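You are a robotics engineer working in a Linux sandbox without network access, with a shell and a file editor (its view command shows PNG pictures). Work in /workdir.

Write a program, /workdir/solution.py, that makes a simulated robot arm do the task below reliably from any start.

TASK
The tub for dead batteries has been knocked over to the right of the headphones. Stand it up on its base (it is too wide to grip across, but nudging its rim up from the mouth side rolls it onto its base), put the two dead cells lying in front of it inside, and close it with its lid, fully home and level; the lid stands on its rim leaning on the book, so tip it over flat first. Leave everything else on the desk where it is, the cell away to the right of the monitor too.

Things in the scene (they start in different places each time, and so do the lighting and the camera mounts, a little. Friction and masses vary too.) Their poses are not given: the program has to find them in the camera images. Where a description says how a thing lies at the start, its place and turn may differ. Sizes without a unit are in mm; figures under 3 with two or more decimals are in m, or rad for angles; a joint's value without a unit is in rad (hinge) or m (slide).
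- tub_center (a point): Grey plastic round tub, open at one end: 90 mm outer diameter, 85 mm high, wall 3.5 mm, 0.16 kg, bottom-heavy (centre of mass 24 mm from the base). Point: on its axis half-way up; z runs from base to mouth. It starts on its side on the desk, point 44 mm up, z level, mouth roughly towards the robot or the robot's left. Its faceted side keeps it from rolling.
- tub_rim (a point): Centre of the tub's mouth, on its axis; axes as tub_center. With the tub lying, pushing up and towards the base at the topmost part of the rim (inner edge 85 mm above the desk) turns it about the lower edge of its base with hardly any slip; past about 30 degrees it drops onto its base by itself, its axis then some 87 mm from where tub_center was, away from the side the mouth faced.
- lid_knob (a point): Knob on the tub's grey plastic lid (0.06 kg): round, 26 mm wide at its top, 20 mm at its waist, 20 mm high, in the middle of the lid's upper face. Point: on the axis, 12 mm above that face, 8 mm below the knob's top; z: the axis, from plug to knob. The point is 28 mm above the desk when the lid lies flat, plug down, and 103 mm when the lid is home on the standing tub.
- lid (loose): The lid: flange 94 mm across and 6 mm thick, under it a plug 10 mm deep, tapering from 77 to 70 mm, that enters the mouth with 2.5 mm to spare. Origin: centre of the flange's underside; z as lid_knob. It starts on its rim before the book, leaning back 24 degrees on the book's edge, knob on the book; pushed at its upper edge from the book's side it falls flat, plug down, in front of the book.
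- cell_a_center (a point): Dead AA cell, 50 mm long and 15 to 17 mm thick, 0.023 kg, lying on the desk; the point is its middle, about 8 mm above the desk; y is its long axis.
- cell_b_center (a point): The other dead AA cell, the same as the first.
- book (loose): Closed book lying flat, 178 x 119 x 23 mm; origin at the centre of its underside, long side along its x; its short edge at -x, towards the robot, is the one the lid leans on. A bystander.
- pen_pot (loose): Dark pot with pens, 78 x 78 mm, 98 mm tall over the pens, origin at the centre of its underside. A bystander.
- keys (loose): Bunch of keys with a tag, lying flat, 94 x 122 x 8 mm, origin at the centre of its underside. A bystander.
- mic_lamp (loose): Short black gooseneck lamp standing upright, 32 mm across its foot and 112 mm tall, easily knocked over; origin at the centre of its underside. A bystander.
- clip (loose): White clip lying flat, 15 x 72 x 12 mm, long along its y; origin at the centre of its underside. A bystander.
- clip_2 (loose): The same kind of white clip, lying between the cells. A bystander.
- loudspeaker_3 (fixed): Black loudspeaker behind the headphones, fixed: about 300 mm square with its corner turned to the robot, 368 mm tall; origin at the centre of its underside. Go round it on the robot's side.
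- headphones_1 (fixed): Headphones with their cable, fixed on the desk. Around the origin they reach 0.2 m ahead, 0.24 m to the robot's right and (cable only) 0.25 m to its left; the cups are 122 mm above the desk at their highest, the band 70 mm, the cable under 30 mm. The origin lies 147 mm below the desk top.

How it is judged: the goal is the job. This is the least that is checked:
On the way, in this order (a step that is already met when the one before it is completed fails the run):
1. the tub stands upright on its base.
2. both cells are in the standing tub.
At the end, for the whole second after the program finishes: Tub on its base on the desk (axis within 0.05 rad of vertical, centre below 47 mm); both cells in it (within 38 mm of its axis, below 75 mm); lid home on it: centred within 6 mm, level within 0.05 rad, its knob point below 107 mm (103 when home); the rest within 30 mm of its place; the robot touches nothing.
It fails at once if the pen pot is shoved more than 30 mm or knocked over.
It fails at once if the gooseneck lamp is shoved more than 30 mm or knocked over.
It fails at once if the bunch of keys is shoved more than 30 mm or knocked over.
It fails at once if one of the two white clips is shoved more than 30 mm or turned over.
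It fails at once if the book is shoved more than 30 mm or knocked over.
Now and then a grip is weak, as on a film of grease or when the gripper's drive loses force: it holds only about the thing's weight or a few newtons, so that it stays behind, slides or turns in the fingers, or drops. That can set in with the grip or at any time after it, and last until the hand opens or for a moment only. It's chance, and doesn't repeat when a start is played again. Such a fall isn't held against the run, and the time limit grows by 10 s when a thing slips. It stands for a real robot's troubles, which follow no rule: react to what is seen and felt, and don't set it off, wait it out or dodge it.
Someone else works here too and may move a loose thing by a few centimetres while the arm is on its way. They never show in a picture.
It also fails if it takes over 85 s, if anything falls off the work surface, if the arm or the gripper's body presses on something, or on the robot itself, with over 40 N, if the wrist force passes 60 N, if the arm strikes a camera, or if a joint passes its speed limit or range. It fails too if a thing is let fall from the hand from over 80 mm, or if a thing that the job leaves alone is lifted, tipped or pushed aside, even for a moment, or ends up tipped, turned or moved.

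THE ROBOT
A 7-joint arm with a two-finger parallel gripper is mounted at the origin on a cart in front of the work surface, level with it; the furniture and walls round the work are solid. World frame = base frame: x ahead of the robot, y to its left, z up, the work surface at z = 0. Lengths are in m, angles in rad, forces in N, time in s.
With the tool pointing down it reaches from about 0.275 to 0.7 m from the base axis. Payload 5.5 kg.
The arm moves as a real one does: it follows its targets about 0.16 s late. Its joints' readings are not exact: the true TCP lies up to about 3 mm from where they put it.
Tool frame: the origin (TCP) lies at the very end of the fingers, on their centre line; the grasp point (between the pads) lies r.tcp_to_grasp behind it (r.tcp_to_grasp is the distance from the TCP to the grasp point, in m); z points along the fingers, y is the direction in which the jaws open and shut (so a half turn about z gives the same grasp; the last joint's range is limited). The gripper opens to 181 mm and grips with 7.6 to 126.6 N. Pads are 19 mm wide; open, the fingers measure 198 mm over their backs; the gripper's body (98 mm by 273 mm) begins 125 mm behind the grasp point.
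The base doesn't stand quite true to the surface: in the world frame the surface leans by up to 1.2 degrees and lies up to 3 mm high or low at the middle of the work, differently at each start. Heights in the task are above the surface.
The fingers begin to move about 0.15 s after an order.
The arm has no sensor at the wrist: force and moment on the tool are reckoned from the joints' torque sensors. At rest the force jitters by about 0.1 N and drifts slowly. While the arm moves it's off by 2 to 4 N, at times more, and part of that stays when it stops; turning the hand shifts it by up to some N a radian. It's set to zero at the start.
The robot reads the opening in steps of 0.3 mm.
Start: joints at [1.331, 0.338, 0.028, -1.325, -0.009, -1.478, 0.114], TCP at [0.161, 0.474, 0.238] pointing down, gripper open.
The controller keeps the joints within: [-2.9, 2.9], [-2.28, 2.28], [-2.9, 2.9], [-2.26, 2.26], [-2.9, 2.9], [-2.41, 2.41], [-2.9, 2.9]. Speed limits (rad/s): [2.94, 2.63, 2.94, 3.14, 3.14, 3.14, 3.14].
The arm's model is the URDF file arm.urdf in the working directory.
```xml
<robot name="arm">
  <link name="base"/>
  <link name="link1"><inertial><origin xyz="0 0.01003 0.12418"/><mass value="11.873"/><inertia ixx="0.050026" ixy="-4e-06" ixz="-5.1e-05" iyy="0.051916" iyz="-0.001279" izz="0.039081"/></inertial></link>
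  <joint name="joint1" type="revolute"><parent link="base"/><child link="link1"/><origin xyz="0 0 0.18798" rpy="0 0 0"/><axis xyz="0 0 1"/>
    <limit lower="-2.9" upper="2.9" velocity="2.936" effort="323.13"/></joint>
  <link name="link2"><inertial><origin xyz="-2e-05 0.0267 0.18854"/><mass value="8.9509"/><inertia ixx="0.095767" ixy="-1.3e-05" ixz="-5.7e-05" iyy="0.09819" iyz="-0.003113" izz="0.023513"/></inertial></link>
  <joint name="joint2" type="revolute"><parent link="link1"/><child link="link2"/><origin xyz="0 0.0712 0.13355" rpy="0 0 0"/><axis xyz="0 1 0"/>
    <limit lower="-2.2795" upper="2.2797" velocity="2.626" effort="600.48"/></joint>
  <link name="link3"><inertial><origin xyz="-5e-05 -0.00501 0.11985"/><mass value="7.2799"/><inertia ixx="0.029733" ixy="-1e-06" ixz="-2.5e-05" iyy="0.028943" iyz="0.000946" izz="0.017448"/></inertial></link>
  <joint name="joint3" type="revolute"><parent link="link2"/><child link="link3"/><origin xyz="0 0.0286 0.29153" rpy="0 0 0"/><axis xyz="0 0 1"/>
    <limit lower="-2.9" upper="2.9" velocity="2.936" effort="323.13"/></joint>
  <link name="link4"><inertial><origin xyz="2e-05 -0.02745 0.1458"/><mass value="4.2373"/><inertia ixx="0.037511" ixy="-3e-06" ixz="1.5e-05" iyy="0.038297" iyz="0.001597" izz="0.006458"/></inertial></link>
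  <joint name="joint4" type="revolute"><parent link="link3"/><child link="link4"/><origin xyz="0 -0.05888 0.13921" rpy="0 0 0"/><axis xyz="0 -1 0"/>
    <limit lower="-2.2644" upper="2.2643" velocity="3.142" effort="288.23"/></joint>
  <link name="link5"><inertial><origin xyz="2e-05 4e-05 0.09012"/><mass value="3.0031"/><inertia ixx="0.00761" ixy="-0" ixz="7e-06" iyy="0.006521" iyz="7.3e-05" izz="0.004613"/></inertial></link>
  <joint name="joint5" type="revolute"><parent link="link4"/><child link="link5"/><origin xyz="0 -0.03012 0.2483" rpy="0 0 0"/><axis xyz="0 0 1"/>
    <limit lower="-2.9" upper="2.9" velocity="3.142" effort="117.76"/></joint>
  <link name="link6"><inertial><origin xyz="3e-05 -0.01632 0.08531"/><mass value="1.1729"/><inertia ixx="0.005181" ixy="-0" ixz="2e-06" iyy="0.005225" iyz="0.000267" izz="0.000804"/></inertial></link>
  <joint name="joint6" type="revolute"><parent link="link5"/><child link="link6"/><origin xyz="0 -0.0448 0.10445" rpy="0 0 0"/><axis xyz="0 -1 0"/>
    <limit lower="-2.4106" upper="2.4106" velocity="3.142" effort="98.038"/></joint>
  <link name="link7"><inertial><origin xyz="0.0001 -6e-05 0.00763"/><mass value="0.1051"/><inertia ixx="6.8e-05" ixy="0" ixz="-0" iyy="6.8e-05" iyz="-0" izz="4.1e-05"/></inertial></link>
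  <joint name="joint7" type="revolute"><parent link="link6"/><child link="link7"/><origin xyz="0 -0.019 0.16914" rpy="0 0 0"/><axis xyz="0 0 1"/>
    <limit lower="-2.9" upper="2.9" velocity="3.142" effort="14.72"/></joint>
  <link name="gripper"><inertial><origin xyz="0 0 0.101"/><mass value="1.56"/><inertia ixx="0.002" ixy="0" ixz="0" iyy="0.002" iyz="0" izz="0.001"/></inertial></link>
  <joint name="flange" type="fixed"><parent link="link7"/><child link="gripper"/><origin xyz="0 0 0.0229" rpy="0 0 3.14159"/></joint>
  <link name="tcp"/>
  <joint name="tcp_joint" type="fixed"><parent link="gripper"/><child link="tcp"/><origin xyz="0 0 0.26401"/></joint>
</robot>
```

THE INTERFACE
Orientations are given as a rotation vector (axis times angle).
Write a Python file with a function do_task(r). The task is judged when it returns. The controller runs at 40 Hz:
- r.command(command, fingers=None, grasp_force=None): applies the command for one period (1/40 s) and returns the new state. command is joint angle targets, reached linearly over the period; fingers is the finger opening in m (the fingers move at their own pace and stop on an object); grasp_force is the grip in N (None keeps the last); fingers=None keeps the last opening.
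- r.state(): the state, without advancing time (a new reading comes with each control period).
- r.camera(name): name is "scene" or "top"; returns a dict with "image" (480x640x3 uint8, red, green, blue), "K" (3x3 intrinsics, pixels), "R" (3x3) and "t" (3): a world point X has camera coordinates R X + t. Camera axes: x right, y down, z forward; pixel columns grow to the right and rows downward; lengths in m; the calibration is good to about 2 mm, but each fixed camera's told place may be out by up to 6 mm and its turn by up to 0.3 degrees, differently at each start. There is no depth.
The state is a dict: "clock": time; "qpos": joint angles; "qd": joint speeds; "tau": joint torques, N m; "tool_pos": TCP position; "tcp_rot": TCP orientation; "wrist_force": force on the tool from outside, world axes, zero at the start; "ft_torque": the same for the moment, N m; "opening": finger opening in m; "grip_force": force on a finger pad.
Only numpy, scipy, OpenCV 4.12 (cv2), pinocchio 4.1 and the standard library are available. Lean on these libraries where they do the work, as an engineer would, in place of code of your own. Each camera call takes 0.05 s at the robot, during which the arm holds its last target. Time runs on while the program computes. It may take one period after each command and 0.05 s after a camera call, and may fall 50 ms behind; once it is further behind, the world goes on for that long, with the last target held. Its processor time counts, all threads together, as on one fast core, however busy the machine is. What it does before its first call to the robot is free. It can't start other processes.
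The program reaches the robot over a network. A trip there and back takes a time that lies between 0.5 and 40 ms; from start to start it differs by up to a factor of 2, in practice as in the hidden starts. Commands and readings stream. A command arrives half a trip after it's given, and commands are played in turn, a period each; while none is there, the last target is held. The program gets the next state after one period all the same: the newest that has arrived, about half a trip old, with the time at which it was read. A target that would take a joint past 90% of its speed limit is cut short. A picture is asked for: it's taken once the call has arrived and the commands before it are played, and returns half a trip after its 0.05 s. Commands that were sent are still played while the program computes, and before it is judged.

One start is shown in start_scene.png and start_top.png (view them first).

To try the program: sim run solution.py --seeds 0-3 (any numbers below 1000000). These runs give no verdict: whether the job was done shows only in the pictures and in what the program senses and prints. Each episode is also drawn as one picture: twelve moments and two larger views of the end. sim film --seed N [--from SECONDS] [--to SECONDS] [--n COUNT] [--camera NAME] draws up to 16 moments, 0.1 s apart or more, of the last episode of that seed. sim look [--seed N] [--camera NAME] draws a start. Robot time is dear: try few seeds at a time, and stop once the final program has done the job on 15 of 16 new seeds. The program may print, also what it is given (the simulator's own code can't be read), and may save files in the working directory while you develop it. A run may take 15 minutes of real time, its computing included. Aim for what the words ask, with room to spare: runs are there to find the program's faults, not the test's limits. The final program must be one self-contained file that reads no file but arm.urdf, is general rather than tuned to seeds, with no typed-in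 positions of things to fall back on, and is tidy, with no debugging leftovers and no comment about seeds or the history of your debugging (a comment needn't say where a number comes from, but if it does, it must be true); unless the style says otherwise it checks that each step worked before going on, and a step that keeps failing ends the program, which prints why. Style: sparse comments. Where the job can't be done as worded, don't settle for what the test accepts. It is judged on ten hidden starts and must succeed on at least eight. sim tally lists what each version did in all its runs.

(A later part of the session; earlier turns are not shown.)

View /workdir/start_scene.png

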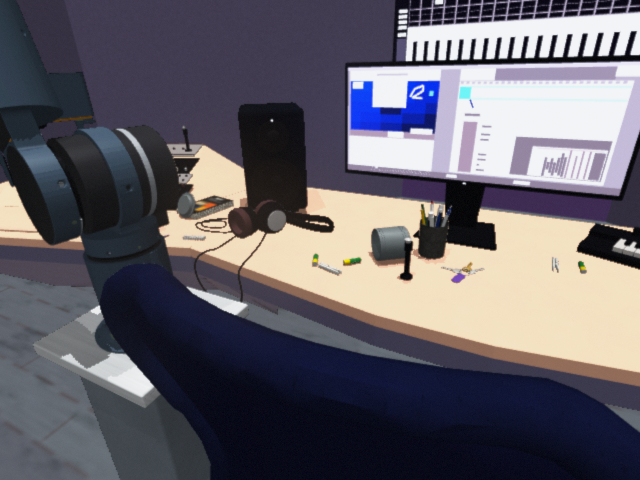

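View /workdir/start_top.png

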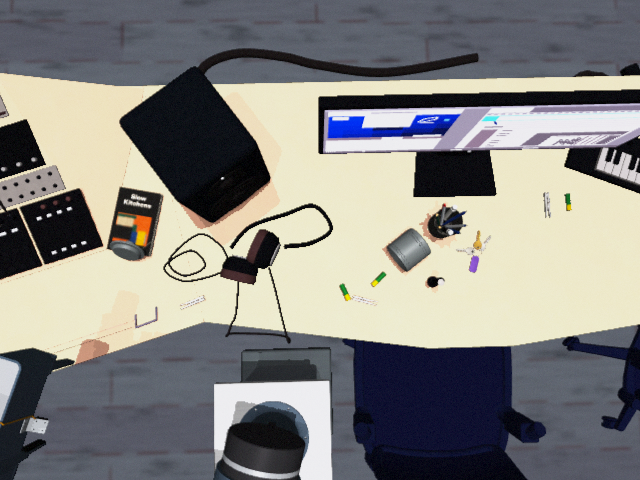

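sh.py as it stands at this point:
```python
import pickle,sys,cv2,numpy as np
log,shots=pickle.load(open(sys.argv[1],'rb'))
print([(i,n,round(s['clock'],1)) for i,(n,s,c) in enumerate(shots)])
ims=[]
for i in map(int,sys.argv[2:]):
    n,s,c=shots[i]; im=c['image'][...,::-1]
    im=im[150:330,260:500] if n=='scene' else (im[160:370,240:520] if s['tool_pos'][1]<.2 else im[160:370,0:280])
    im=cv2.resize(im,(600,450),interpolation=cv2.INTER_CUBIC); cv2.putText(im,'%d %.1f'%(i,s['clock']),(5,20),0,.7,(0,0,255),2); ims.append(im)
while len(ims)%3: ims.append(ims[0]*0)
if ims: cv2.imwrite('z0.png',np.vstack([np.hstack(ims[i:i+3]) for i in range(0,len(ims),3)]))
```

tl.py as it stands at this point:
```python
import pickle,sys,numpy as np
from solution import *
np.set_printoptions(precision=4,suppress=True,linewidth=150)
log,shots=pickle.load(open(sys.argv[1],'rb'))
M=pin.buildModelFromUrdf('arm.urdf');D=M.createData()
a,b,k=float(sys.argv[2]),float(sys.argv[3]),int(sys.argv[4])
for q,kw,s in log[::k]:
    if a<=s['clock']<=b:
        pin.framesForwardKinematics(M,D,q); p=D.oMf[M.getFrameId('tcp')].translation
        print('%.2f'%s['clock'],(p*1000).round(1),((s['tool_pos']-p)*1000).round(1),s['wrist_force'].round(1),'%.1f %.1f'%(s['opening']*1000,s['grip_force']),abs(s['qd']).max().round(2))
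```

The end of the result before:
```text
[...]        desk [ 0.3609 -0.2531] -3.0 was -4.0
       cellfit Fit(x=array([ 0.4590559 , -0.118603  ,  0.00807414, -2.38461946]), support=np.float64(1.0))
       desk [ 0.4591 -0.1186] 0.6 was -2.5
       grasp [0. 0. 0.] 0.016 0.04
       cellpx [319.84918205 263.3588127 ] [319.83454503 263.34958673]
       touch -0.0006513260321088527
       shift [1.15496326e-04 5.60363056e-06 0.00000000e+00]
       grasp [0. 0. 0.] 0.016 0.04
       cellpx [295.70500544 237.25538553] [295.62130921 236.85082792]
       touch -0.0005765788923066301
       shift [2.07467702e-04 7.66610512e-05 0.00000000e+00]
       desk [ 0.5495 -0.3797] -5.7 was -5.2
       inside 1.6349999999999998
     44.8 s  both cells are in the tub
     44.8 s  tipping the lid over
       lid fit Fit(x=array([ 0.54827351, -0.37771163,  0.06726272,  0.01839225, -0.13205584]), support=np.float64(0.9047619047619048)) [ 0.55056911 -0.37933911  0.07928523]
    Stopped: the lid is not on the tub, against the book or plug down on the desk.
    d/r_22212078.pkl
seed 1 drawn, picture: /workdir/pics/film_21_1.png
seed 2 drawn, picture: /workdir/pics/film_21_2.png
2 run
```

```bash
cd /workdir; python3 sh.py d/r_22212078.pkl -4 -2; cp z0.png z1.png; python3 sh.py d/r_22210557.pkl -5 -3 -2 -1; python3 tl.py d/r_22210557.pkl 51 54.5 3
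```

View /workdir/z0.png

View /workdir/z1.png

```text
[(0, 'top', 2.0), (1, 'scene', 2.0), (2, 'top', 5.0), (3, 'scene', 5.1), (4, 'scene', 7.1), (5, 'top', 8.4), (6, 'scene', 8.4), (7, 'scene', 9.9), (8, 'top', 15.7), (9, 'scene', 15.8), (10, 'scene', 17.1), (11, 'top', 21.1), (12, 'scene', 21.2), (13, 'scene', 22.6), (14, 'scene', 28.9), (15, 'scene', 33.2), (16, 'scene', 39.7), (17, 'top', 44.9), (18, 'scene', 44.9), (19, 'top', 49.8), (20, 'scene', 49.8)]
[(0, 'top', 2.0), (1, 'scene', 2.0), (2, 'top', 5.2), (3, 'scene', 5.3), (4, 'scene', 8.0), (5, 'top', 11.8), (6, 'scene', 11.8), (7, 'scene', 13.8), (8, 'scene', 20.4), (9, 'scene', 24.9), (10, 'scene', 31.2), (11, 'top', 35.9), (12, 'scene', 36.0), (13, 'top', 40.8), (14, 'scene', 40.9), (15, 'scene', 50.5), (16, 'top', 55.0), (17, 'scene', 55.1)]
51.00 [ 523.8 -231.6  122.1] [ 1.5 -0.2  2. ] [-2.6  2.7  1.6] 24.9 15.0 0.04
51.08 [ 523.8 -231.6  122.1] [0.8 0.  1. ] [-2.3  2.6  1.8] 24.9 15.0 0.02
51.15 [ 523.8 -231.6  122. ] [0.7 0.  0.7] [-2.2  2.3  1.7] 24.9 15.0 0.01
51.23 [ 523.8 -231.6  121.5] [0.6 0.  1.1] [-2.4  2.4  1.6] 24.9 15.0 0.01
51.30 [ 523.8 -231.6  120.5] [0.5 0.  1.8] [-2.4  2.4  1.6] 24.9 15.0 0.02
51.38 [ 523.8 -231.6  119.5] [0.5 0.1 2.4] [-2.8  2.4  1.5] 24.9 15.0 0.03
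51.45 [ 523.8 -231.6  118.4] [0.4 0.1 2.5] [-2.9  2.9  1.1] 24.9 15.0 0.03
51.52 [ 523.8 -231.6  117.4] [0.3 0.1 2.3] [-3.3  1.9  0.3] 24.9 15.0 0.03
51.60 [ 523.8 -231.6  116.3] [0.2 0.2 2.1] [-3.2  2.4  0.5] 24.9 15.0 0.03
51.67 [ 523.8 -231.6  115.3] [0.1 0.2 2. ] [-3.6  2.   0.6] 24.9 15.0 0.04
51.75 [ 523.8 -231.6  114.2] [0.1 0.2 2. ] [-3.2  2.5  0.5] 24.9 15.0 0.03
51.83 [ 523.8 -231.6  113.2] [0.1 0.2 2. ] [-3.   2.4  0.9] 24.9 15.0 0.03
51.90 [ 523.8 -231.6  112.1] [0.1 0.2 2. ] [-3.1  2.7  0.6] 24.9 15.0 0.03
51.98 [ 523.8 -231.6  111.1] [0.1 0.2 2. ] [-3.3  2.3  0.2] 24.9 15.0 0.04
52.05 [ 523.8 -231.6  110. ] [0.1 0.2 2. ] [-3.5  2.1  0.1] 24.9 15.0 0.03
52.12 [ 523.8 -231.6  109. ] [0.1 0.2 2. ] [-3.   1.8  0.5] 24.9 15.0 0.03
52.20 [ 523.8 -231.6  107.9] [0.1 0.2 2. ] [-3.3  1.9  0.3] 24.9 15.0 0.03
52.27 [ 523.8 -231.6  106.9] [0.1 0.2 2. ] [-3.3  1.1  0.2] 24.9 15.0 0.03
52.35 [ 523.8 -231.6  105.8] [0.1 0.2 2. ] [-3.   1.   0.2] 24.9 15.0 0.03
52.42 [ 523.8 -231.6  104.8] [0.1 0.2 2. ] [-3.2  1.4  0.6] 24.9 15.0 0.03
52.50 [ 523.8 -231.6  103.7] [0.1 0.2 2. ] [-3.2  1.7  0.6] 24.9 15.0 0.03
52.58 [ 523.8 -231.6  102.7] [0.1 0.2 2. ] [-3.   1.2  1. ] 24.9 15.0 0.03
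52.65 [ 523.8 -231.6  101.6] [0.1 0.2 2. ] [-3.3  1.6  0.8] 24.9 15.0 0.03
52.73 [ 523.8 -231.6  100.6] [0.2 0.2 2.1] [-3.4  1.5  1.6] 24.9 15.0 0.03
52.80 [ 523.8 -231.6   99.5] [0.1 0.2 2.1] [-3.5  1.1  0.9] 24.9 15.0 0.03
52.88 [ 523.8 -231.6   98.5] [0.1 0.2 2. ] [-3.7  1.7  1.2] 24.9 15.0 0.04
52.95 [ 524.  -231.5   99.8] [ 0.  -0.  -0.3] [-4.   2.9  7.1] 24.9 15.0 0.03
53.02 [ 524.  -231.5   99.8] [ 0.   0.  -0.7] [-3.2  4.4 10.7] 24.9 15.0 0.0
53.10 [ 524.  -231.5   99.8] [ 0.   0.  -0.7] [-3.   4.5 10.8] 24.9 15.0 0.0
53.17 [ 524.  -231.5   99.8] [ 0.   0.  -0.7] [-3.1  4.5 10.9] 24.9 15.0 0.0
53.25 [ 524.  -231.5   99.8] [-0.1  0.  -0.7] [-4.7  2.1  0.5] 26.4 0.0 0.0
53.33 [ 524.  -231.5   99.8] [-0.   0.  -0.7] [-4.1  2.   2.1] 38.3 0.0 0.01
53.40 [ 524.  -231.5   99.8] [-0.   0.  -0.7] [-4.5  1.9  1.7] 43.5 0.0 0.0
53.48 [ 524.  -231.5   99.8] [-0.   0.  -0.7] [-4.4  1.9  1.8] 44.7 0.0 0.0
53.55 [ 524.  -231.5  100.2] [-0.   0.  -1.1] [-4.5  2.   1.8] 45.0 0.0 0.0
53.62 [ 524.  -231.5  104. ] [-0.   0.  -4.8] [-4.5  2.   1.8] 45.0 0.0 0.0
53.70 [ 524.  -231.5  111.1] [ -1.5   0.5 -12. ] [-3.9  1.5  1.7] 45.0 0.0 0.12
53.77 [ 524.  -231.5  117.5] [ -4.5   1.5 -17. ] [-4.9  0.7 -0.2] 45.0 0.0 0.19
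53.85 [ 524.  -231.5  119.8] [ -3.8   1.3 -13.8] [-4.6  0.7 -0.4] 45.0 0.0 0.18
53.92 [ 524.  -231.5  120.1] [-1.5  0.5 -7.4] [-3.8 -0.4  1.2] 45.0 0.0 0.11
54.00 [ 524.  -231.5  123.2] [-0.2  0.1 -6. ] [-3.6  1.2 -0.1] 45.0 0.0 0.07
54.08 [ 523.2 -231.2  133.6] [  0.2  -0.1 -13.6] [-3.8  1.7 -1. ] 45.0 0.0 0.13
54.15 [ 517.7 -229.3  150.4] [  4.3  -1.5 -25.7] [-3.2  2.2 -2.6] 45.0 0.0 0.27
54.23 [ 503.  -224.2  167. ] [ 16.7  -5.8 -32.5] [-2.8  2.9 -2.4] 45.0 0.0 0.34
54.30 [ 477.6 -215.5  177. ] [ 37.  -12.8 -28.2] [-2.3  1.2 -0.8] 45.0 0.0 0.46
54.38 [ 444.8 -204.3  179.8] [ 59.1 -20.5 -15.8] [ 0.8 -0.7  0.8] 45.0 0.0 0.74
54.45 [ 409.5 -192.2  180. ] [ 68.3 -23.8  -6.3] [-2.3  0.4  1.5] 45.0 0.0 1.2
```

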